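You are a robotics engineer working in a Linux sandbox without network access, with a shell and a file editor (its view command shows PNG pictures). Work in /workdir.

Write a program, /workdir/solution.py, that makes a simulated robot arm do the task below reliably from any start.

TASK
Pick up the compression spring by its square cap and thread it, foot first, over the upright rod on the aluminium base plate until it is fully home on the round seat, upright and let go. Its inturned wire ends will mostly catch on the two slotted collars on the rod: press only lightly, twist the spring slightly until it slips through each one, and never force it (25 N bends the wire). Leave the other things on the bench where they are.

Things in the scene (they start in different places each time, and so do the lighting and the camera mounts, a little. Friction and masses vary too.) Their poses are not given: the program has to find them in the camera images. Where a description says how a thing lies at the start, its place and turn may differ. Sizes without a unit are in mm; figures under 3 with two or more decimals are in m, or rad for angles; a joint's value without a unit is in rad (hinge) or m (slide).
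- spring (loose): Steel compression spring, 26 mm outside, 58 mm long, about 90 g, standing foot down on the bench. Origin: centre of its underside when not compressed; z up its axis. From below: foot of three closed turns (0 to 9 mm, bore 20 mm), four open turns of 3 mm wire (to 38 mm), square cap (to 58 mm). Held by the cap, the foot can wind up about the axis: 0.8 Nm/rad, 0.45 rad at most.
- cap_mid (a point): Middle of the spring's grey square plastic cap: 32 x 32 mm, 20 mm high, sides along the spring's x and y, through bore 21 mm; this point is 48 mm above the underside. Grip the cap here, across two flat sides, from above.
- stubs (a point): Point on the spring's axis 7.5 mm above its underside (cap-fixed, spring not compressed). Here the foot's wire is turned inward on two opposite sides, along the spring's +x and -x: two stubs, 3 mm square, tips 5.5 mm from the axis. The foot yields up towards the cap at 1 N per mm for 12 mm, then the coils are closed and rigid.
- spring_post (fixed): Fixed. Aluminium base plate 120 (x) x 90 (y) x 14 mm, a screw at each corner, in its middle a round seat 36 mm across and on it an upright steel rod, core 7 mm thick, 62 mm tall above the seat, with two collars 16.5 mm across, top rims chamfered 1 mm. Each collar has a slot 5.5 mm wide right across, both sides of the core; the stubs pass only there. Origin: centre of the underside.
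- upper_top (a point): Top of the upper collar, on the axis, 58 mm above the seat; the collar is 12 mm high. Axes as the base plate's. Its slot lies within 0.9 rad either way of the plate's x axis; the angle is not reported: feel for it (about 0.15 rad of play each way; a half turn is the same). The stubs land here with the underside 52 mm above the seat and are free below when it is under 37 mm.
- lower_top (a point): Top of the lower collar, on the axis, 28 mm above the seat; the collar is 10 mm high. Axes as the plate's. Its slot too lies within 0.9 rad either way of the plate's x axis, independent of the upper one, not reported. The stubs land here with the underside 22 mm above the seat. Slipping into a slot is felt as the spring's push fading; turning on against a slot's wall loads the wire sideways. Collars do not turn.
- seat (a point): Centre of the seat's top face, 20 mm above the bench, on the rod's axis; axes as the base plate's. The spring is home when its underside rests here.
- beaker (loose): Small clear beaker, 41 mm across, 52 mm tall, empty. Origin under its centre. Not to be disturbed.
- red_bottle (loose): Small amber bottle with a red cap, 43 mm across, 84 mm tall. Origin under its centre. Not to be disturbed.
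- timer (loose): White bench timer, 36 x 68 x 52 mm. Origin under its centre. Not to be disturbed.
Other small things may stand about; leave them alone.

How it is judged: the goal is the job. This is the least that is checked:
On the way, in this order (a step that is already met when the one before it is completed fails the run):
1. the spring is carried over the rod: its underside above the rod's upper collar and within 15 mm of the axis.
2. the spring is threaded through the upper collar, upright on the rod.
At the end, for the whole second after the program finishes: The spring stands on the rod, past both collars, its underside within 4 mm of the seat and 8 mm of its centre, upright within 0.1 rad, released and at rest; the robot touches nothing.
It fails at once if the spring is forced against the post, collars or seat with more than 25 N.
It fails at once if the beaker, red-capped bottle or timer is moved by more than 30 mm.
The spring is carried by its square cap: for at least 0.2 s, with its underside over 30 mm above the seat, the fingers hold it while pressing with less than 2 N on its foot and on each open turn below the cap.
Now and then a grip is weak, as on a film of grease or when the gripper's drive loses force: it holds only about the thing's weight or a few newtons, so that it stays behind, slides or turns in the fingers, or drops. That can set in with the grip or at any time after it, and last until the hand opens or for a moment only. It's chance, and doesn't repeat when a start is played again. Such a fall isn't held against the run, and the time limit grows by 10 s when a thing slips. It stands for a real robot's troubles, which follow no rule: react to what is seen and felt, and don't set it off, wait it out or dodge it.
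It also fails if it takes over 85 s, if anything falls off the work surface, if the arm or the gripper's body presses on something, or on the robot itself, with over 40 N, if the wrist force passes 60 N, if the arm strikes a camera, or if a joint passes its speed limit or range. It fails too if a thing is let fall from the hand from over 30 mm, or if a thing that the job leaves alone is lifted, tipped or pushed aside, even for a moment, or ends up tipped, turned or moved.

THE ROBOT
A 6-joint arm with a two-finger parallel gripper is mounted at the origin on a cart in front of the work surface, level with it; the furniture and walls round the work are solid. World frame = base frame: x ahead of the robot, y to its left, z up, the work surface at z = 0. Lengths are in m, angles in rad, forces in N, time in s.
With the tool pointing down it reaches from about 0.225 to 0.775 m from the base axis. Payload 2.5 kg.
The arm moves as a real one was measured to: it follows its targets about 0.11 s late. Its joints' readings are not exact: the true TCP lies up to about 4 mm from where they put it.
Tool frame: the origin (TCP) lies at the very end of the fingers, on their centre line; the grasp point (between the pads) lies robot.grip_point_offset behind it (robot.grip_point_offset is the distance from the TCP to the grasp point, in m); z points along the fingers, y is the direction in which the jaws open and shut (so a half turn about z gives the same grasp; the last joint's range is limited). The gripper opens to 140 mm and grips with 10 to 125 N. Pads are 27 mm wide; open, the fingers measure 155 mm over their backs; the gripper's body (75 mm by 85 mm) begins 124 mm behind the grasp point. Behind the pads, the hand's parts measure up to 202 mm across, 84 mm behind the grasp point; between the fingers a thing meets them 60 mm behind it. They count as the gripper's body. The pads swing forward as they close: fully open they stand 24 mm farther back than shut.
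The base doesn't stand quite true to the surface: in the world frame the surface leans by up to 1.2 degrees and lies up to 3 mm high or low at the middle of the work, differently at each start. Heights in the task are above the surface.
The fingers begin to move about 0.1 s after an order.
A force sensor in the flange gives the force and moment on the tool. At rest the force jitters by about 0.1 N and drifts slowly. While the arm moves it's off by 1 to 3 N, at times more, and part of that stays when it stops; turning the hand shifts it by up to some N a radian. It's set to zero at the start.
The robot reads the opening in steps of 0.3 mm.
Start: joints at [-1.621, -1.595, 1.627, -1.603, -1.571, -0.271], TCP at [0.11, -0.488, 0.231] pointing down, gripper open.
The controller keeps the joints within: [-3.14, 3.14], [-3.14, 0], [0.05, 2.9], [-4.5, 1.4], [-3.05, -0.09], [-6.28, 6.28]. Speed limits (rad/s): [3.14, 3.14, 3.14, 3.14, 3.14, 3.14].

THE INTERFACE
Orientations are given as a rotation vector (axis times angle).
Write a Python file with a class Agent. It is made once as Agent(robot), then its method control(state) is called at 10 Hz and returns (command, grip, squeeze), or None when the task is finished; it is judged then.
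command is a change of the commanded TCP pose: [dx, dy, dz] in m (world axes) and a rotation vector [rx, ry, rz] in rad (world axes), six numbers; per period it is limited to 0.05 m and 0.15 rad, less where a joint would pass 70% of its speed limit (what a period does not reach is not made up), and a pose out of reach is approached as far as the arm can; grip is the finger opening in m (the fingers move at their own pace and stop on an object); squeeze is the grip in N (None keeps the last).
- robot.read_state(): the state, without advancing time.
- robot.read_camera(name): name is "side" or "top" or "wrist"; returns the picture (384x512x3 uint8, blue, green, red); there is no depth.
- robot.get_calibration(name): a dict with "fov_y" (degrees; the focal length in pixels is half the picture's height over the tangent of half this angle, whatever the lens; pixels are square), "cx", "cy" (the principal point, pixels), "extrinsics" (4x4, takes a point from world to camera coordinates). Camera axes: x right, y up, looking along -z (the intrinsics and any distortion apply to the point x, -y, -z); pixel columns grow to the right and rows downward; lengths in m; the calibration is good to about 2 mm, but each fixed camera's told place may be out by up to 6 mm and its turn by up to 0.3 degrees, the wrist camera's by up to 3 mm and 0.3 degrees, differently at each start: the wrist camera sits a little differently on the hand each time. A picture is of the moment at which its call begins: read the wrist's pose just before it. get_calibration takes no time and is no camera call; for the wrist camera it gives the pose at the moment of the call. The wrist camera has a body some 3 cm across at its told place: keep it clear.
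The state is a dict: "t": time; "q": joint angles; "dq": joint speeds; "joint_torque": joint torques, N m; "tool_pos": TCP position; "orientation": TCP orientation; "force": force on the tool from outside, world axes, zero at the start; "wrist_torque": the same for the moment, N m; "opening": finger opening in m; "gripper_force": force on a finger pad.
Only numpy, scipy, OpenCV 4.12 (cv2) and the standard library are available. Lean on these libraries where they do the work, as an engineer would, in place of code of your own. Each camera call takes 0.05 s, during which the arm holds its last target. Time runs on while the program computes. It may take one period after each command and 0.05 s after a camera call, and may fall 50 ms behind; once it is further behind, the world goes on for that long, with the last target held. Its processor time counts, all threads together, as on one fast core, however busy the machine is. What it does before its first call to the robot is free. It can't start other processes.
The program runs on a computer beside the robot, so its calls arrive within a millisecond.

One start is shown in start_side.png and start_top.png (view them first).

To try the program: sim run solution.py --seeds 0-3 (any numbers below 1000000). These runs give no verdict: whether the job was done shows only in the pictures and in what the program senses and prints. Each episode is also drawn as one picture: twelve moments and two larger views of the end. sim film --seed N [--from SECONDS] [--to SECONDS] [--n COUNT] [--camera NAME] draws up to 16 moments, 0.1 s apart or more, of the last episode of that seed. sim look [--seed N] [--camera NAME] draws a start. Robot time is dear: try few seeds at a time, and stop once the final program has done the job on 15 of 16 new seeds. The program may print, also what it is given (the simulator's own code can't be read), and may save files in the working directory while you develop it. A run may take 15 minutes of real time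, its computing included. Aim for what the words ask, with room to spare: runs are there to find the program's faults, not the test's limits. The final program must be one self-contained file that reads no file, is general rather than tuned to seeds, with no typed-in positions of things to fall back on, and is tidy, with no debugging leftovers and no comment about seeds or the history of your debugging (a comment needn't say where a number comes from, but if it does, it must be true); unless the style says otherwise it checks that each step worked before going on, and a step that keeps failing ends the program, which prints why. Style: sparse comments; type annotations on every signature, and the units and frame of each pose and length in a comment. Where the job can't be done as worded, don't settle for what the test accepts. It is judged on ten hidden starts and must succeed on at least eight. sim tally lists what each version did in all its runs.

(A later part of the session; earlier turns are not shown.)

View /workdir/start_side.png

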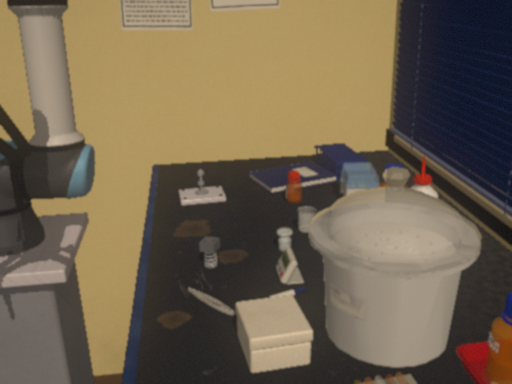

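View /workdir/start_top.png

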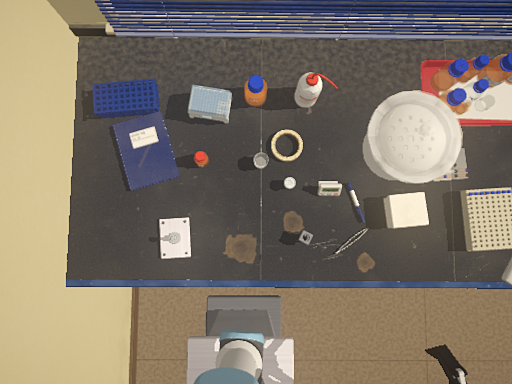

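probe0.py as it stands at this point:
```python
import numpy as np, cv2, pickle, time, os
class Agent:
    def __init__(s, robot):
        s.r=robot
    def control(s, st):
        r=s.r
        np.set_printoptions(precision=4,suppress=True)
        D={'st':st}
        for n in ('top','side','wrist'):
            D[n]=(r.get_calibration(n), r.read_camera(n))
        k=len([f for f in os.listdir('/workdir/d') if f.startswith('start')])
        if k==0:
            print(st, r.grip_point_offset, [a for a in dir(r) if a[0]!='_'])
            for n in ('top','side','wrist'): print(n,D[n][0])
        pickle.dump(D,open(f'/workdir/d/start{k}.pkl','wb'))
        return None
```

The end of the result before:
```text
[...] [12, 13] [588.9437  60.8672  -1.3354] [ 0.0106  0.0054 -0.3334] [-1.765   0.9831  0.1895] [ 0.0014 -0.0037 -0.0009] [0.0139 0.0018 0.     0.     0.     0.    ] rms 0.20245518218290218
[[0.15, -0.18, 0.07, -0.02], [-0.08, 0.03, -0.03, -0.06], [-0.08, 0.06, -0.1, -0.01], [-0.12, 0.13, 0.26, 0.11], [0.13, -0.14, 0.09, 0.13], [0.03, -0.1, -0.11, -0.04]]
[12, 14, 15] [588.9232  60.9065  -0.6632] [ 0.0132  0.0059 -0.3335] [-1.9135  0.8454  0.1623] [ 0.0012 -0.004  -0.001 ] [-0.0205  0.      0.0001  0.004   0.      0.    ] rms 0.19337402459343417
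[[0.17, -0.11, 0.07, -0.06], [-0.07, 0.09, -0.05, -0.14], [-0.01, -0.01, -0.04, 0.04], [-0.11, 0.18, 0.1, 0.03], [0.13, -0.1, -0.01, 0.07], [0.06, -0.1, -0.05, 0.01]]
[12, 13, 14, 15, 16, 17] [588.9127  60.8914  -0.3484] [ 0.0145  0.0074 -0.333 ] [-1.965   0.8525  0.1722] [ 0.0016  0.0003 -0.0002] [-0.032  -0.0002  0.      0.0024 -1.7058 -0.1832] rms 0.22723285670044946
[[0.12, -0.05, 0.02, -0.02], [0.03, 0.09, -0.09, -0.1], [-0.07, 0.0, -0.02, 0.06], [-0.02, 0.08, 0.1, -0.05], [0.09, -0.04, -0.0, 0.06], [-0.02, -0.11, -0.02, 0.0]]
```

```bash
cd /workdir; cat > vis.py <<'E'
"""Thread a compression spring over a rod with two slotted collars.

Lengths are in m, angles in rad, forces in N. A pose is a 4x4 matrix; `a_in_b` takes points from
frame a to frame b, and a pose with no frame in its name is in the world frame.
"""
from __future__ import annotations

from dataclasses import dataclass, replace
from typing import Any, Callable, Generator, Sequence

import cv2
import numpy as np
from scipy.ndimage import gaussian_filter1d, map_coordinates
from scipy.optimize import least_squares
from scipy.spatial.transform import Rotation

Array = np.ndarray
Steps = Generator[None, None, Any]

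# Post frame (origin under the plate's centre), m.
PLATE_HALF = (0.060, 0.045)
PLATE_TOP = 0.014
PLATE_BEVEL = 0.0015
SCREW_XY = (0.049, 0.034)
SEAT_TOP = 0.020

# Spring frame (origin at the centre of the underside), m.
CAP_HALF = 0.016
CAP_BOTTOM, CAP_MID, CAP_TOP = 0.038, 0.048, 0.058
BORE_RADIUS = 0.0105
COIL_RADIUS = 0.013
STUB_TOP = 0.009


def pose(xyz: Sequence[float] = (0, 0, 0), rotvec: Sequence[float] = (0, 0, 0)) -> Array:
    """Pose from a position (m) and a rotation vector (rad), both in the parent frame."""
    matrix = np.eye(4)
    matrix[:3, :3] = Rotation.from_rotvec(rotvec).as_matrix()
    matrix[:3, 3] = xyz
    return matrix


def spin(angle: float) -> Array:
    """Turn about z (rad)."""
    return pose(rotvec=(0, 0, angle))


def rise(height: float) -> Array:
    """Shift along z (m)."""
    return pose((0, 0, height))


def inv(matrix: Array) -> Array:
    return np.linalg.inv(matrix)


def apply(a_in_b: Array, points: Array) -> Array:
    """Take points (m) from frame a to frame b."""
    return points @ a_in_b[:3, :3].T + a_in_b[:3, 3]


def rotvec_of(matrix: Array) -> Array:
    return Rotation.from_matrix(matrix[:3, :3]).as_rotvec()


def yaw_of(matrix: Array) -> float:
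    """Heading of a pose's x axis about its parent's z (rad)."""
    return float(np.arctan2(matrix[1, 0], matrix[0, 0]))


@dataclass
class View:
    """A picture with its calibration."""

    image: Array
    camera: Array  # camera pose, world frame, m
    focal: float  # px
    centre: Array  # px

    def project(self, frame: Array, points: Array) -> Array:
        """Pixels of points (m) given in `frame` (world pose)."""
        p = apply(inv(self.camera) @ frame, points)
        return self.centre + self.focal * np.stack([-p[..., 0], p[..., 1]], -1) / p[..., 2:]

    def sample(self, pixels: Array) -> Array:
        """Blue channel, in which the bench and its stains are darkest."""
        return map_coordinates(self.image[..., 0], [pixels[..., 1], pixels[..., 0]],
                               output=np.float32, order=1, mode="nearest")

    def eye_in(self, frame: Array) -> Array:
        """Camera position (m) in `frame` (world pose)."""
        return (inv(frame) @ self.camera)[:3, 3]


def grid(half_x: float, half_y: float, step: float) -> tuple[Array, Array]:
    """x and y (m) of a grid centred on zero."""
    nx, ny = round(half_x / step), round(half_y / step)
    return np.meshgrid(np.arange(-nx, nx + 1) * step, np.arange(-ny, ny + 1) * step)


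def gradient(image: Array) -> Array:
    smooth = cv2.GaussianBlur(image.astype(np.float32), (0, 0), 0.8)
    return np.dstack([cv2.Sobel(smooth, cv2.CV_32F, 1, 0), cv2.Sobel(smooth, cv2.CV_32F, 0, 1)]) / 8


@dataclass(frozen=True)
class Shape:
    """How a thing looks from above."""

    shade: Callable[[Array, Array], Array]  # brightness at x, y (m, own frame)
    radius: float  # m, encloses the drawing
    height: float  # m above the bench
    symmetry: float  # rad after which it looks the same


def shade_plate(x: Array, y: Array) -> Array:
    """Brightness at x, y (m, post frame)."""
    screw = np.hypot(abs(x) - SCREW_XY[0], abs(y) - SCREW_XY[1]) < 0.0045
    return 1.0 * ((abs(x) < PLATE_HALF[0]) & (abs(y) < PLATE_HALF[1])) - 2.0 * screw


def shade_cap(x: Array, y: Array) -> Array:
    """Brightness at x, y (m, spring frame)."""
    return 1.0 * (np.maximum(abs(x), abs(y)) < CAP_HALF) - 0.7 * (np.hypot(x, y) < BORE_RADIUS)


PLATE = Shape(shade_plate, 0.080, PLATE_TOP, np.pi)
CAP = Shape(shade_cap, 0.026, CAP_TOP, np.pi / 2)


def find_shape(view: View, shape: Shape, area: Array, half: tuple[float, float], step: float,
               count: int = 1) -> list[tuple[float, Array]]:
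    """Best matches by edge direction, as (score up to 1, world pose on the bench).

    `area` is the world pose of the search area's middle on the bench; `half` and `step` are its
    half size and resolution (m).
    """
    x, y = grid(half[0] + shape.radius, half[1] + shape.radius, step)
    flat = view.sample(view.project(area, np.dstack([x, y, np.full_like(x, shape.height)])))
    field = gradient(np.log(flat + 10))
    field /= np.linalg.norm(field, axis=2, keepdims=True) + 0.04
    u, v = grid(shape.radius, shape.radius, step / 3)
    size = 2 * round(shape.radius / step) + 1
    turns = int(np.ceil(shape.symmetry * shape.radius / (2 * step)))
    angles = (np.arange(turns) / turns - 0.5) * shape.symmetry
    scores = []
    for angle in angles:
        c, s = np.cos(angle), np.sin(angle)
        drawing = shape.shade(c * u + s * v, c * v - s * u)
        edges = gradient(cv2.resize(drawing, (size, size), interpolation=cv2.INTER_AREA))
        edges /= np.linalg.norm(edges, axis=2).sum()
        scores.append(cv2.matchTemplate(field, edges, cv2.TM_CCORR))
    best, which = np.max(scores, axis=0), np.argmax(scores, axis=0)
    found = []
    for _ in range(count):
        _, score, _, (col, row) = cv2.minMaxLoc(best)
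        at = (row + size // 2, col + size // 2)
        found.append((score, area @ pose((x[at], y[at], 0), (0, 0, angles[which[row, col]]))))
        cv2.circle(best, (col, row), size // 2, -1.0, -1)
    return found


@dataclass
class Edges:
    """Model points (m, own frame) with the picture's edge found for each (px)."""

    points: Array
    normals: Array
    pixels: Array

    def errors(self, view: View, frame: Array) -> Array:
        """Distance (px) of each point from its edge, the model being at world pose `frame`."""
        return np.sum((view.project(frame, self.points) - self.pixels) * self.normals, axis=1)


def find_edges(view: View, frame: Array, outline: tuple[Array, Array], reach: float) -> Edges:
    """Find the sharpest fall in brightness within `reach` (px) across each point of an outline.

    The outline is points (m) and outward directions in `frame` (world pose).
    """
    points, outward = outline
    pixels = view.project(frame, points)
    along = view.project(frame, points + 1e-3 * np.cross(outward, (0, 0, 1))) - pixels
    normals = along[:, ::-1] * (1, -1) / np.linalg.norm(along, axis=1, keepdims=True)
    out = view.project(frame, points + 1e-3 * outward) - pixels
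    normals *= np.sign(np.sum(normals * out, axis=1, keepdims=True))
    offsets = np.arange(-reach, reach + 0.01, 0.25)
    profiles = view.sample(pixels[:, None] + offsets[:, None] * normals[:, None])
    fall = -gaussian_filter1d(profiles, 2.5, axis=1, order=1, mode="nearest")
    peak = fall.argmax(axis=1).clip(1, len(offsets) - 2)
    before, top, after = (fall[np.arange(len(peak)), peak + k] for k in (-1, 0, 1))
    fine = (0.5 * (before - after) / (before - 2 * top + after - 1e-9)).clip(-1, 1)
    return Edges(points, normals, pixels + (offsets[peak] + 0.25 * fine)[:, None] * normals)


def box_outline(half: tuple[float, float], top: float, bottom: float, eye: Array,
                per_side: int) -> tuple[Array, Array]:
    """Silhouette of an upright box seen from `eye` above it; all in m, in the box's frame."""
    points, outward = [], []
    for normal in np.array([(1.0, 0, 0), (-1, 0, 0), (0, 1, 0), (0, -1, 0)]):
        along = np.cross(normal, (0, 0, 1))
        depth, length = abs(normal[:2]) @ half, abs(along[:2]) @ half
        middle = normal * depth + (0, 0, bottom if eye @ normal > depth else top)
        points.append(middle + np.linspace(-0.88, 0.88, per_side)[:, None] * length * along)
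        outward.append(np.tile(normal, (per_side, 1)))
    return np.vstack(points), np.vstack(outward)


def fit_post(views: list[View], post: Array) -> tuple[Array, Array, float]:
    """Fit the post's world pose and the wrist camera's mounting error to the plate's outline.

    Also returns the true camera's pose in the told camera's frame and the share of edges that fit.
    """
    prior = np.repeat([0.1 / 0.002, 0.1 / 0.003], 3)
    x = np.zeros(12)

    def unpack(x: Array) -> tuple[Array, list[View]]:
        mount = pose(x[6:9], x[9:])
        return post @ pose(x[:3], x[3:6]), [replace(v, camera=v.camera @ mount) for v in views]

    def errors(x: Array) -> Array:
        frame, seen = unpack(x)
        return np.concatenate([e.errors(v, frame) for e, v in zip(edges, seen)] + [3 * prior * x[6:]])

    for reach in (14, 5, 3):
        frame, seen = unpack(x)
        edges = [find_edges(v, frame, box_outline(PLATE_HALF, PLATE_TOP - PLATE_BEVEL, PLATE_BEVEL,
                                                  v.eye_in(frame), 30), reach) for v in seen]
        fit = least_squares(errors, x, loss="soft_l1", f_scale=0.3, x_scale=1e-3, max_nfev=20)
        x = fit.x
    return unpack(x)[0], pose(x[6:9], x[9:]), float(np.mean(abs(fit.fun) < 0.7))


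def fit_cap(view: View, spring: Array, slack: Sequence[float],
            reaches: Sequence[float]) -> tuple[Array, float]:
    """Refine the spring's world pose on the cap's silhouette; also the share of edges that fit.

    `slack` is how far the guess may be off: x, y, z (m), then the turns about them (rad), in the
    spring's frame at the cap's middle.
    """
    def moved(x: Array) -> Array:
        return spring @ rise(CAP_MID) @ pose(x[:3], x[3:]) @ rise(-CAP_MID)

    def errors(x: Array) -> Array:
        return np.r_[edges.errors(view, moved(x)), 0.3 * x / slack]

    x = np.zeros(6)
    for reach in reaches:
        outline = box_outline((CAP_HALF, CAP_HALF), CAP_TOP, CAP_BOTTOM, view.eye_in(moved(x)), 20)
        edges = find_edges(view, moved(x), outline, reach)
        fit = least_squares(errors, x, loss="soft_l1", f_scale=0.2, x_scale=slack, max_nfev=15)
        x = fit.x
    return moved(x), float(np.mean(abs(fit.fun[:-6]) < 0.7))


def stub_contrast(view: View, spring: Array) -> float:
    """How much brighter the bore is along the x axis of `spring` (world pose) than beside it."""
    def brightness(angle: float) -> float:
        radii = np.array([-0.008, -0.007, -0.0062, 0.0062, 0.007, 0.008])
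        points = np.c_[radii * np.cos(angle), radii * np.sin(angle), np.full(6, STUB_TOP)]
        return float(np.log(view.sample(view.project(spring, points)) + 10).mean())

    return brightness(0) - (brightness(-0.6) + brightness(0.6)) / 2
E
cat > t1.py <<'E'
from vis import *
import pickle,time
np.set_printoptions(precision=4,suppress=True,linewidth=200)
cv2.setNumThreads(1)
def mk(c,im): return View(im,inv(c['extrinsics']),192/np.tan(np.radians(c['fov_y']/2)),np.array([c['cx'],c['cy']]))
D=pickle.load(open('d/start0.pkl','rb'));c=D['top'][0]
for im in [D['top'][1],cv2.imread('start_top.png')]+[cv2.imread(f'pics/look_{i}.png') for i in range(1,9)]:
    v=mk(c,im)
    for sh,st in((PLATE,.003),(CAP,.002)):
        t=time.time();F=find_shape(v,sh,pose((.5,0,0)),(.28,.55),st,3)
        print('%.2f'%(time.time()-t),[(round(s,2),*np.round([p[0,3],p[1,3],yaw_of(p)],3).tolist()) for s,p in F])
V,L=pickle.load(open('d/p1.pkl','rb'));W=[mk(v[2],v[3]) for v in V]
print(find_shape(W[0],PLATE,pose((.59,.06,0)),(.03,.03),.002))
for idx in ([0],[0,1,2,3],[1,2,3],[0,2,3],[0,4,5],range(6)):
    t=time.time();post,m,q=fit_post([W[i] for i in idx],pose((.5914,.0604,0),(0,0,-.3)));print(idx,post[:3,3],rotvec_of(post),m[:3,3],rotvec_of(m),q,time.time()-t)
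for v in W[6:]:
    v=replace(v,camera=v.camera@m)
    a=post.copy();a=post@pose((*apply(inv(post),np.array([.57,-.15,0]))[:2],0))
    t=time.time();F=find_shape(v,CAP,a,(.03,.03),.001,2);s,q=fit_cap(v,F[0][1],[.003,.003,.003,.003,.003,.1],(4,2))
    print([round(f[0],2) for f in F],s[:3,3],rotvec_of(s),q,v.eye_in(s),stub_contrast(v,s),stub_contrast(v,s@spin(np.pi/2)),time.time()-t)
E
python3 t1.py
```

```text
0.59 [(0.67, 0.593, 0.063, -0.374), (0.51, 0.539, -0.507, -1.421), (0.4, 0.779, 0.336, -1.272)]
0.32 [(0.72, 0.572, -0.148, 0.214), (0.48, 0.692, -0.052, 0.357), (0.45, 0.626, -0.23, -0.071)]
0.54 [(0.71, 0.458, 0.24, 0.075), (0.51, 0.542, -0.468, -1.421), (0.34, 0.779, 0.372, -1.272)]
0.34 [(0.76, 0.46, -0.156, -0.5), (0.5, 0.684, -0.02, 0.357), (0.48, 0.624, -0.108, 0.214)]
0.65 [(0.67, 0.479, 0.321, 0.299), (0.53, 0.578, -0.483, -1.421), (0.27, 0.761, 0.354, -1.272)]
0.33 [(0.82, 0.518, -0.036, -0.071), (0.53, 0.734, 0.032, -0.785), (0.47, 0.65, -0.12, -0.071)]
0.54 [(0.57, 0.575, -0.486, -1.421), (0.56, 0.491, 0.201, -0.224), (0.35, 0.779, 0.351, -1.197)]
0.32 [(0.8, 0.546, -0.034, -0.071), (0.49, 0.732, -0.022, -0.643), (0.46, 0.642, -0.128, 0.357)]
0.57 [(0.6, 0.545, 0.081, 0.075), (0.53, 0.566, -0.495, -1.421), (0.26, 0.752, 0.33, -1.272)]
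0.30 [(0.81, 0.446, -0.21, 0.5), (0.51, 0.672, -0.01, -0.785), (0.46, 0.606, -0.262, -0.357)]
0.56 [(0.66, 0.485, 0.147, -0.299), (0.5, 0.542, -0.486, -1.421), (0.41, 0.755, 0.366, -1.272)]
0.33 [(0.8, 0.428, -0.162, -0.357), (0.51, 0.728, 0.002, -0.785), (0.48, 0.658, -0.238, -0.214)]
0.60 [(0.57, 0.614, 0.057, -0.15), (0.54, 0.557, -0.48, -1.421), (0.39, 0.773, 0.348, -1.272)]
0.32 [(0.81, 0.522, -0.074, -0.357), (0.52, 0.67, -0.254, -0.5), (0.5, 0.678, -0.042, -0.785)]
0.59 [(0.59, 0.626, 0.126, -0.075), (0.52, 0.554, -0.48, -1.496), (0.26, 0.764, 0.336, -1.272)]
0.33 [(0.79, 0.488, -0.2, -0.357), (0.5, 0.706, 0.004, -0.785), (0.48, 0.636, -0.124, 0.214)]
0.58 [(0.74, 0.569, 0.207, -0.15), (0.52, 0.572, -0.468, -1.421), (0.27, 0.761, 0.372, -1.272)]
0.31 [(0.82, 0.546, -0.2, 0.357), (0.5, 0.656, 0.02, -0.785), (0.47, 0.298, -0.056, 0.071)]
0.56 [(0.65, 0.41, 0.126, 0.224), (0.55, 0.56, -0.48, -1.421), (0.4, 0.77, 0.36, -1.272)]
0.31 [(0.78, 0.476, -0.19, 0.071), (0.49, 0.66, -0.05, 0.5), (0.47, 0.634, -0.226, -0.357)]
[(0.7743914723396301, array([[ 0.9479,  0.3185,  0.    ,  0.588 ],
       [-0.3185,  0.9479,  0.    ,  0.062 ],
       [ 0.    ,  0.    ,  1.    ,  0.    ],
       [ 0.    ,  0.    ,  0.    ,  1.    ]]))]
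[0] [ 0.5886  0.0623 -0.0006] [ 0.0147  0.0033 -0.3361] [-0.  0.  0.] [0. 0. 0.] 0.9920634920634921 0.04989004135131836
[0, 1, 2, 3] [ 0.589   0.0608 -0.0007] [ 0.0117  0.008  -0.3332] [-0.0008  0.0009  0.0002] [ 0.0013 -0.0009 -0.0003] 0.9897119341563786 0.09594440460205078
[1, 2, 3] [ 0.589   0.0608 -0.0008] [ 0.0129  0.0072 -0.3323] [0.0003 0.0008 0.0002] [0.0018 0.0026 0.0005] 0.9890710382513661 0.0830984115600586
[0, 2, 3] [ 0.5891  0.0608 -0.0007] [ 0.0123  0.009  -0.3337] [-0.0005  0.0011  0.0002] [ 0.0008  0.0001 -0.    ] 0.9918032786885246 0.09688925743103027
[0, 4, 5] [ 0.5888  0.0609 -0.0007] [ 0.0075  0.0089 -0.3336] [0.0002 0.0011 0.0002] [0.0008 0.0009 0.0002] 0.9972677595628415 0.09415364265441895
range(0, 6) [ 0.5889  0.0609 -0.0006] [ 0.0091  0.0061 -0.3333] [-0.0018  0.0009  0.0002] [ 0.0012 -0.0038 -0.0007] 0.9917355371900827 0.11511731147766113
[0.55, 0.27] [ 0.5692 -0.1476  0.0006] [ 0.0111 -0.0023  0.1759] 0.8375 [ 0.0757 -0.      0.3725] 0.3757350444793701 0.3155784606933594 0.07158136367797852
[0.5, 0.23] [ 0.5693 -0.1477  0.0005] [ 0.0106 -0.0001  0.1827] 0.8 [ 0.0747 -0.0013  0.3027] 0.44024014472961426 0.029479265213012695 0.09442496299743652
[0.64, 0.23] [ 0.5685 -0.1488  0.0011] [0.0079 0.0034 0.1823] 0.85 [-0.0007 -0.0724  0.3028] 0.28903770446777344 0.028450965881347656 0.08997774124145508
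[0.59, 0.18] [ 0.5686 -0.1477 -0.0006] [0.0135 0.0039 0.1822] 1.0 [ 0.0081 -0.0226  0.3043] 0.989051342010498 0.03711533546447754 0.09000301361083984
[0.74, 0.22] [ 0.5668 -0.1477  0.0004] [0.008  0.0345 0.182 ] 1.0 [0.0174 0.0075 0.3036] 0.5010900497436523 -0.03213858604431152 0.07108402252197266
[0.72, 0.25] [ 0.5685 -0.1472  0.0009] [0.0104 0.0035 0.1812] 1.0 [0.0055 0.0109 0.3023] 0.8510453701019287 0.022768020629882812 0.06283354759216309
```

```bash
cd /workdir; cat > ctl.py <<'E'


def screw_contrast(view: View, post: Array) -> float:
    """How much darker than the plate its third-darkest corner screw is; `post` is a world pose."""
    x, y = grid(0.005, 0.005, 0.001)
    contrasts = []
    for sx, sy in ((1, 1), (1, -1), (-1, 1), (-1, -1)):
        patch = np.dstack([sx * SCREW_XY[0] + x, sy * SCREW_XY[1] + y, np.full_like(x, PLATE_TOP)])
        values = view.sample(view.project(post, patch))
        contrasts.append(1 - values.min() / (np.percentile(values, 80) + 1))
    return float(sorted(contrasts)[1])


FLIP = pose(rotvec=(np.pi, 0, 0))
LANDINGS = (0.052, 0.022)
SLOT_RANGE = 0.9


class Failure(Exception):
    pass


class Agent:
    def __init__(self, robot: Any) -> None:
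        cv2.setNumThreads(1)
        self.robot = robot
        self.state = robot.read_state()
        self.commanded = self.tool()
        self.target = self.tool()
        self.grip = 0.14
        self.squeeze = 60.0
        self.mount = np.eye(4)
        self.post = np.eye(4)
        self.held = np.eye(4)
        self.free_readings = []
        self.steps = self.run()

    def control(self, state: dict[str, Any]) -> tuple[Array, float, float] | None:
        self.state = state
        try:
            next(self.steps)
        except StopIteration:
            return None
        except Failure as why:
            print(f"Giving up: {why}")
            return None
        command = np.r_[self.target[:3, 3] - self.commanded[:3, 3],
                        rotvec_of(self.target @ inv(self.commanded))]
        self.commanded = self.target
        return command, self.grip, self.squeeze

    def note(self, *a): pass

    def tool(self) -> Array:
        return pose(self.state["tool_pos"], self.state["orientation"])

    def look(self, name: str = "wrist") -> View:
        self.state = self.robot.read_state()
        told = self.robot.get_calibration(name)
        image = self.robot.read_camera(name)
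        camera = inv(told["extrinsics"]) @ (self.mount if name == "wrist" else np.eye(4))
        focal = image.shape[0] / 2 / np.tan(np.radians(told["fov_y"]) / 2)
        return View(image, camera, focal, np.array([told["cx"], told["cy"]]))

    def wait(self, periods: int) -> Steps:
        for _ in range(periods):
            yield

    def move(self, goal: Array, speed: float = 0.35, settle: int = 3) -> Steps:
        start = self.target
        shift, turn = goal[:3, 3] - start[:3, 3], rotvec_of(goal @ inv(start))
        count = int(15 * np.hypot(np.linalg.norm(shift) / speed, np.linalg.norm(turn) / 1.45)) + 3
        for u in np.arange(1, count + 1) / count:
            u = u * u * (3 - 2 * u)
            self.target = pose(start[:3, 3] + u * shift, u * turn) @ pose(rotvec=rotvec_of(start))
            yield
        yield from self.wait(settle)

    def on_bench(self, xyz: Array, yaw: float) -> Array:
        x, y, _ = apply(inv(self.post), xyz)
        return self.post @ pose((x, y, 0), (0, 0, yaw - yaw_of(self.post)))

    def survey(self, guess: Array) -> Steps:
        views = []
        for yaw in (-np.pi / 2, 0, np.pi / 2):
            if not views:
                yield from self.move(pose(guess[:3, 3], (0, 0, yaw)) @ rise(0.17) @ FLIP, settle=0)
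            yield from self.move(pose(guess[:3, 3], (0, 0, yaw)) @ rise(0.105) @ FLIP, settle=4)
            views.append(self.look())
            self.free_readings.append((self.tool()[:3, :3], self.state["force"]))
        score, guess = find_shape(views[1], PLATE, guess, (0.03, 0.03), 0.002)[0]
        self.post, self.mount, share = fit_post(views, guess)
        turns, forces = map(np.array, zip(*self.free_readings))
        self.bias = np.linalg.lstsq((turns - turns.mean(0)).reshape(-1, 3), (forces - forces.mean(0)).ravel(), rcond=0.1)[0]
        self.note('post', score, share, self.post[:3, 3], rotvec_of(self.post), self.mount[:3, 3], rotvec_of(self.mount), self.bias)

    def locate(self, guess: Array) -> Steps:
        camera_in_tool = inv(self.tool()) @ inv(self.robot.get_calibration("wrist")["extrinsics"]) @ self.mount
        spring = self.on_bench(guess[:3, 3], 0)
        for _ in range(3):
            yield from self.move(self.on_bench(spring[:3, 3], 0) @ rise(0.105) @ FLIP @ pose((*-camera_in_tool[:2, 3], 0)))
            view = self.look()
            score, spring = find_shape(view, CAP, spring, (0.03, 0.03), 0.001)[0]
            spring, share = fit_cap(view, spring, (0.003, 0.003, 0.001, 1e-5, 1e-5, 0.1), (4, 2))
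            c = [stub_contrast(view, spring @ spin(a)) for a in (0, np.pi / 2)]
            self.note('cap', score, share, spring[:3, 3], yaw_of(spring), view.eye_in(spring), c)
            if np.hypot(*view.eye_in(spring)[:2]) < 0.01:
                break
        spring = spring @ spin(np.argmax(c) * np.pi / 2)
        return spring if abs(yaw_of(spring)) < np.pi / 2 else spring @ spin(np.pi)

    def measure_held(self, tag):
        view = self.look()
        s, share = fit_cap(view, self.tool() @ self.held, (0.003, 0.003, 0.003, 1e-5, 1e-5, 0.1), (4, 2))
        h = inv(self.tool()) @ s
        self.note('held', tag, h[:3, 3] * 1e3, rotvec_of(h @ FLIP), share, self.state['opening'], self.state['gripper_force'])

    def pick(self, spring: Array) -> Steps:
        grasp = spring @ rise(CAP_MID - self.robot.grip_point_offset) @ FLIP
        yield from self.move(grasp @ rise(-0.055), settle=0)
        yield from self.move(grasp, 0.15)
        self.held = inv(grasp) @ spring
        self.measure_held('open')
        self.grip = 0.0
        yield from self.wait(10)
        self.measure_held('closed')
        yield from self.move(grasp @ rise(-0.095), 0.2)
        self.measure_held('lifted')

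    def over_rod(self, height: float, twist: float) -> Array:
        return self.post @ rise(SEAT_TOP + height) @ spin(twist) @ inv(self.held)

    def load(self) -> Array:
        return self.state["force"] - self.tool()[:3, :3] @ self.bias - self.tare

    def thread(self) -> Steps:
        twist = -SLOT_RANGE
        yield from self.move(self.over_rod(0.075, twist), settle=0)
        height = 0.064
        yield from self.move(self.over_rod(height, twist))
        self.measure_held('hover')
        self.tare = np.zeros(3)
        loads = []
        for _ in range(3):
            loads.append(self.load())
            yield
        self.tare = np.mean(loads, axis=0)
        for landing in LANDINGS:
            while height > landing - 0.007 and self.load()[2] < 7:
                height -= 0.001 if height < landing + 0.012 else 0.002
                self.target = self.over_rod(height, twist)
                yield
                self.note('d', round(height * 1e3, 1), round(twist, 2), self.load(), self.state['wrist_torque'])
            for _ in range(3):
                yield
                self.note('w', round(height * 1e3, 1), round(twist, 2), self.load(), self.state['wrist_torque'])
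            self.measure_held('landed')
            direction = -np.sign(twist)
            while self.load()[2] > 3.5:
                twist += 0.04 * direction
                if abs(twist) > 1.1: raise Failure('no slot')
                self.target = self.over_rod(height, twist)
                yield
                self.note('s', round(height * 1e3, 1), round(twist, 2), self.load(), self.state['wrist_torque'])
            while height > landing - 0.019 and self.load()[2] < 7:
                height -= 0.0015
                self.target = self.over_rod(height, twist)
                yield
                self.note('t', round(height * 1e3, 1), round(twist, 2), self.load(), self.state['wrist_torque'])
            if landing > 0.03:
                twist = SLOT_RANGE * np.sign(twist)
                yield from self.move(self.over_rod(height, twist), settle=0)
        while self.load()[2] < 3 and height > -0.007:
            height -= 0.0007
            self.target = self.over_rod(height, twist)
            yield
            self.note('h', round(height * 1e3, 1), round(twist, 2), self.load(), self.state['wrist_torque'])
        yield from self.move(self.over_rod(height + 0.003, twist))
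        self.measure_held('home')
        self.grip = 0.06
        yield from self.wait(8)
        self.measure_held('released')
        yield from self.move(self.target @ rise(-0.07), 0.15)
        self.measure_held('up')

    def run(self) -> Steps:
        top = self.look("top")
        area = pose((0.5, 0, 0))
        plates = find_shape(top, PLATE, area, (0.28, 0.5), 0.003, 3)
        caps = find_shape(top, CAP, area, (0.28, 0.5), 0.002, 3)
        self.note([(s, screw_contrast(top, p)) for s, p in plates], [s for s, _ in caps])
        yield from self.survey(max(plates, key=lambda m: m[0] + screw_contrast(top, m[1]))[1])
        self.grip = 0.06
        spring = yield from self.locate(caps[0][1])
        yield from self.pick(spring)
        yield from self.thread()
E
cat > tail.py <<'E'


import pickle, os
np.set_printoptions(precision=4, suppress=True, linewidth=200)
Base = Agent
class Agent(Base):
    def __init__(s, robot):
        s.V = []; s.L = []; s.N = []
        super().__init__(robot)
    def note(s, *a):
        s.N.append('%.1f ' % s.state['t'] + ' '.join('%.3f' % x if isinstance(x, float) else str(x) for x in a))
    def look(s, name='wrist'):
        v = super().look(name); s.V.append((s.state, name, v.image, v.camera, v.focal, v.centre, s.held, s.post)); return v
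    def control(s, st):
        s.L.append((st, s.target))
        try: r = super().control(st)
        except Exception:
            import traceback; print(traceback.format_exc()); r = None
        if r is None:
            k = len([f for f in os.listdir('/workdir/d') if f.startswith('run') and f.endswith('pkl')])
            pickle.dump((s.V, s.L), open(f'/workdir/d/run{k}.pkl', 'wb'))
            open(f'/workdir/d/run{k}.txt', 'w').write('\n'.join(s.N) + '\n'); print('log', k)
        return r
E
cat vis.py ctl.py tail.py > dev.py; sim run dev.py --seeds 1; cat d/run0.txt
```

```text
seed 1: ran (32.98 s, 0.48 s of it while the program computed)
  peaks (forces smoothed over 0.04 s; joint_speed as a share of its limit): {'wrist_N': 7.3, 'joint_speed': 0.39}
  printed:
    log 0
seed 1 drawn, picture: /workdir/pics/film_3_1.png
1 run
0.0 [(0.6805204749107361, 0.5595664978027344), (0.5187227725982666, 0.01951521635055542), (0.4212900698184967, 0.025838017463684082)] [0.7932097911834717, 0.5097612142562866, 0.4598013758659363]
10.0 post 0.726 0.992 [ 0.4538  0.2954 -0.0031] [-0.0006  0.0222  0.32  ] [-0.0002  0.001   0.0002] [ 0.0007 -0.0057 -0.0006] [ 3.1975 -1.4904  0.    ]
13.0 cap 0.717 1.000 [ 0.4873 -0.0573  0.0021] -0.105 [-0.004   0.007   0.3238] [0.6144218444824219, 0.03282928466796875]
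14.7 held open [ 1.0384  0.2868 30.4984] [-0.      0.     -0.0002] 0.838 0.060 0.000
15.8 held closed [-4.0062 -0.1481 42.5846] [ 0.      0.     -0.0031] 0.850 0.029 62.013
17.1 held lifted [-3.992  -0.1748 42.8427] [ 0.      0.     -0.0036] 0.800 0.029 61.940
19.6 held hover [-3.826  -0.241  42.7474] [ 0.      0.     -0.0108] 0.500 0.029 61.962
20.0 d 62.000 -0.900 [-0.3431 -0.0831  0.4678] [ 0.0097 -0.0392  0.0521]
20.1 d 61.000 -0.900 [-0.6137  0.3082  0.1209] [ 0.0103 -0.0344  0.047 ]
20.2 d 60.000 -0.900 [-0.4828  0.6754 -0.0688] [ 0.0039 -0.0293  0.0445]
20.3 d 59.000 -0.900 [-0.5369  0.3274 -0.4254] [ 0.0226 -0.0229  0.0473]
20.4 d 58.000 -0.900 [-0.2407  0.619  -0.6665] [ 0.0261 -0.0379  0.0463]
20.5 d 57.000 -0.900 [-0.3104  0.0765  1.1805] [-0.0293  0.0102  0.05  ]
20.6 d 56.000 -0.900 [-0.5422 -0.615   2.2275] [-0.0574  0.0849  0.0299]
20.7 d 55.000 -0.900 [-1.0109 -0.6295  3.8008] [-0.086   0.144   0.0412]
20.8 d 54.000 -0.900 [-1.3142 -1.1159  4.3488] [-0.1072  0.2077  0.0354]
20.9 d 53.000 -0.900 [-1.292  -0.7327  4.7314] [-0.1312  0.2462  0.0426]
21.0 d 52.000 -0.900 [-1.6383 -0.3874  5.6286] [-0.1727  0.3296  0.0478]
21.1 d 51.000 -0.900 [-1.6253 -0.589   6.6028] [-0.195   0.392   0.0579]
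21.2 d 50.000 -0.900 [-1.4387 -0.4858  7.2402] [-0.1959  0.4163  0.0589]
21.3 w 50.000 -0.900 [-1.5253 -0.2104  8.2112] [-0.2216  0.4538  0.0584]
21.4 w 50.000 -0.900 [-2.0494 -0.3566  8.6031] [-0.2358  0.5081  0.0576]
21.5 w 50.000 -0.900 [-2.0881 -0.5356  8.5821] [-0.2475  0.5276  0.0542]
21.5 held landed [-4.1862 -0.2086 43.611 ] [ 0.      0.     -0.0147] 0.512 0.029 62.593
21.7 s 50.000 -0.860 [-1.2828 -0.2475  9.0264] [-0.1709  0.3999  0.0373]
21.8 s 50.000 -0.820 [0.0505 0.6213 8.0923] [-0.0178  0.0699  0.0586]
21.9 s 50.000 -0.780 [-0.7226  0.4527  8.4135] [ 0.0184 -0.0023  0.041 ]
22.0 s 50.000 -0.740 [-1.1539 -0.0691  7.5255] [ 0.0361 -0.0036  0.0387]
22.1 s 50.000 -0.700 [0.0684 0.5565 8.0619] [ 0.0384 -0.0226  0.0474]
22.2 s 50.000 -0.660 [-0.4432  1.0335  8.2373] [ 0.0335 -0.0322  0.052 ]
22.3 s 50.000 -0.620 [-0.0296  0.0765  8.8571] [ 0.0311 -0.0326  0.045 ]
22.4 s 50.000 -0.580 [-0.3911  0.1799  8.5684] [ 0.0291 -0.0273  0.0651]
22.5 s 50.000 -0.540 [-0.1174  0.1827  8.5056] [ 0.0364 -0.0241  0.0666]
22.6 s 50.000 -0.500 [-0.0244  1.1079  8.9654] [ 0.0344 -0.035   0.0628]
22.7 s 50.000 -0.460 [-0.1461  0.3274  8.6985] [ 0.0309 -0.0262  0.0749]
22.8 s 50.000 -0.420 [-0.0053  0.5055  8.825 ] [ 0.0395 -0.0295  0.0688]
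22.9 s 50.000 -0.380 [-0.0087  1.215   8.5623] [ 0.0307 -0.0355  0.08  ]
23.0 s 50.000 -0.340 [-0.2649  0.4978  8.75  ] [ 0.0417 -0.0266  0.0708]
23.1 s 50.000 -0.300 [-0.314   1.8486  8.0624] [ 0.0364 -0.0452  0.0884]
23.2 s 50.000 -0.260 [-0.1702  0.7396  8.0255] [ 0.0373 -0.0251  0.088 ]
23.3 s 50.000 -0.220 [-0.6072  1.0383  8.5937] [ 0.0406 -0.0384  0.0791]
23.4 s 50.000 -0.180 [-0.222   0.4519  8.1455] [ 0.0298 -0.0377  0.0748]
23.5 s 50.000 -0.140 [-0.5969 -0.4835  7.644 ] [-0.3096 -0.0429  0.0895]
23.6 s 50.000 -0.100 [-1.5462  2.3085  0.3315] [0.4986 0.1277 0.1126]
23.7 t 48.500 -0.100 [-0.4508  1.917   0.4222] [0.4306 0.0585 0.0958]
23.8 t 47.000 -0.100 [-0.2049  1.5618  0.62  ] [0.4392 0.05   0.0999]
23.9 t 45.500 -0.100 [-0.4028  1.6198  0.4351] [0.4403 0.0555 0.0828]
24.0 t 44.000 -0.100 [-0.3837  2.3066  0.4893] [0.4176 0.039  0.0958]
24.1 t 42.500 -0.100 [-0.6825  0.924  -0.1844] [0.3079 0.0278 0.082 ]
24.2 t 41.000 -0.100 [-0.8902  0.518   0.9661] [ 0.0165 -0.0399  0.0815]
24.3 t 39.500 -0.100 [-0.6057  0.435   0.7691] [ 0.0175 -0.0365  0.094 ]
24.4 t 38.000 -0.100 [-0.8563  0.8548 -0.048 ] [ 0.031  -0.0422  0.0914]
24.5 t 36.500 -0.100 [-0.2587  0.825   0.0494] [ 0.0255 -0.0324  0.0893]
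24.6 t 35.000 -0.100 [-0.1419  0.8154 -0.0639] [ 0.017  -0.0301  0.0896]
24.7 t 33.500 -0.100 [-0.1822  0.8892  0.5796] [ 0.0245 -0.036   0.1018]
24.8 t 32.000 -0.100 [-0.4263  1.2257  0.0346] [ 0.0157 -0.0373  0.0952]
26.0 d 31.000 -0.900 [-0.1128  0.4709  0.4291] [-0.005  -0.0461  0.044 ]
26.1 d 30.000 -0.900 [ 0.0562 -0.1701  0.3272] [-0.0081 -0.0362  0.043 ]
26.2 d 29.000 -0.900 [-0.5417  0.4    -0.1593] [ 0.0109 -0.0252  0.0423]
26.3 d 28.000 -0.900 [-0.3254  0.2128 -0.0171] [ 0.0049 -0.0351  0.0481]
26.4 d 27.000 -0.900 [-0.5479  0.4226  0.195 ] [ 0.0061 -0.0399  0.0449]
26.5 d 26.000 -0.900 [-0.3274  0.2708  0.0439] [ 0.0104 -0.0346  0.0498]
26.6 d 25.000 -0.900 [-0.2651  0.1829 -0.0456] [ 0.0019 -0.0466  0.0422]
26.7 d 24.000 -0.900 [-0.3546  0.2567  0.7028] [-0.0011 -0.0416  0.0494]
26.8 d 23.000 -0.900 [-0.4821  0.1834  0.5504] [ 0.0002 -0.031   0.0326]
26.9 d 22.000 -0.900 [-0.3877  0.101   0.3364] [ 0.0068 -0.0394  0.0596]
27.0 d 21.000 -0.900 [-0.6796  0.3356  0.2255] [ 0.0152 -0.0279  0.048 ]
27.1 d 20.000 -0.900 [-0.342  -0.0237  0.278 ] [ 0.0001 -0.0329  0.0533]
27.2 d 19.000 -0.900 [-0.7154 -0.1822  0.0931] [-0.0055 -0.0394  0.0496]
27.3 d 18.000 -0.900 [-0.7182 -0.1451 -0.1819] [ 0.0069 -0.0352  0.0487]
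27.4 d 17.000 -0.900 [-0.4026  0.6191  0.0444] [ 0.0181 -0.0288  0.0427]
27.5 d 16.000 -0.900 [-0.5522  0.1017 -0.0794] [ 0.0047 -0.0332  0.045 ]
27.6 d 15.000 -0.900 [-0.9187  0.4894  0.1896] [ 0.0071 -0.0412  0.0518]
27.7 w 15.000 -0.900 [-0.8637  0.0872  0.4748] [ 0.0022 -0.0422  0.0468]
27.8 w 15.000 -0.900 [-0.6635  0.5736  0.4587] [ 0.0014 -0.0446  0.047 ]
27.9 w 15.000 -0.900 [-0.1239  0.5891  0.5418] [ 0.0098 -0.034   0.0427]
27.9 held landed [-1.8548  0.0448 35.029 ] [0.     0.     0.0365] 0.300 0.029 62.362
28.0 t 13.500 -0.900 [-0.1936  0.3608  0.7976] [ 0.0083 -0.0535  0.0553]
28.1 t 12.000 -0.900 [0.1679 0.4839 0.5669] [ 0.0125 -0.0375  0.0539]
28.2 t 10.500 -0.900 [ 0.3002  0.1836 -0.1687] [ 0.0099 -0.0355  0.0582]
28.3 t 9.000 -0.900 [ 0.4195 -0.2662 -0.0264] [ 0.0029 -0.0399  0.0522]
28.4 t 7.500 -0.900 [-0.5708 -0.5063 -0.1007] [-0.0022 -0.0431  0.051 ]
28.5 t 6.000 -0.900 [-0.4264 -0.0228  0.5897] [ 0.0067 -0.0419  0.0357]
28.6 t 4.500 -0.900 [-0.6332 -0.0417  0.9482] [-0.0223  0.0049  0.0488]
28.7 t 3.000 -0.900 [-0.946   0.264   2.1583] [-0.0442  0.0766  0.0532]
28.8 h 2.300 -0.900 [-0.7351  0.1506  3.2848] [-0.0851  0.1396  0.0616]
29.4 held home [-6.6981 -0.0777 45.6417] [-0.      0.      0.0021] 0.688 0.029 62.587
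30.3 held released [-0.7657 -0.348  30.8677] [-0.      0.     -0.0231] 0.500 0.060 0.000
31.6 held up [-0.3745  0.1128 31.0305] [-0.     -0.      0.0208] 0.300 0.060 0.000
```

View /workdir/pics/film_3_1.png

```bash
cd /workdir; cat > show.py <<'E'
import pickle,cv2,numpy as np,sys
V,L=pickle.load(open(f'd/run{sys.argv[1]}.pkl','rb'))
I=[]
for v in V[int(sys.argv[2]):int(sys.argv[3]):int(sys.argv[4]) if len(sys.argv)>4 else 1]:
    i=cv2.resize(v[2][150:330,180:360],(450,450),interpolation=cv2.INTER_CUBIC);cv2.putText(i,'%.1f'%v[0]['t'],(5,20),0,.7,(0,255,0),2);I.append(i)
while len(I)%4:I.append(0*I[0])
cv2.imwrite('m.png',np.vstack([np.hstack(I[i:i+4]) for i in range(0,len(I),4)]))
E
python3 show.py 0 5 20
```

View /workdir/m.png

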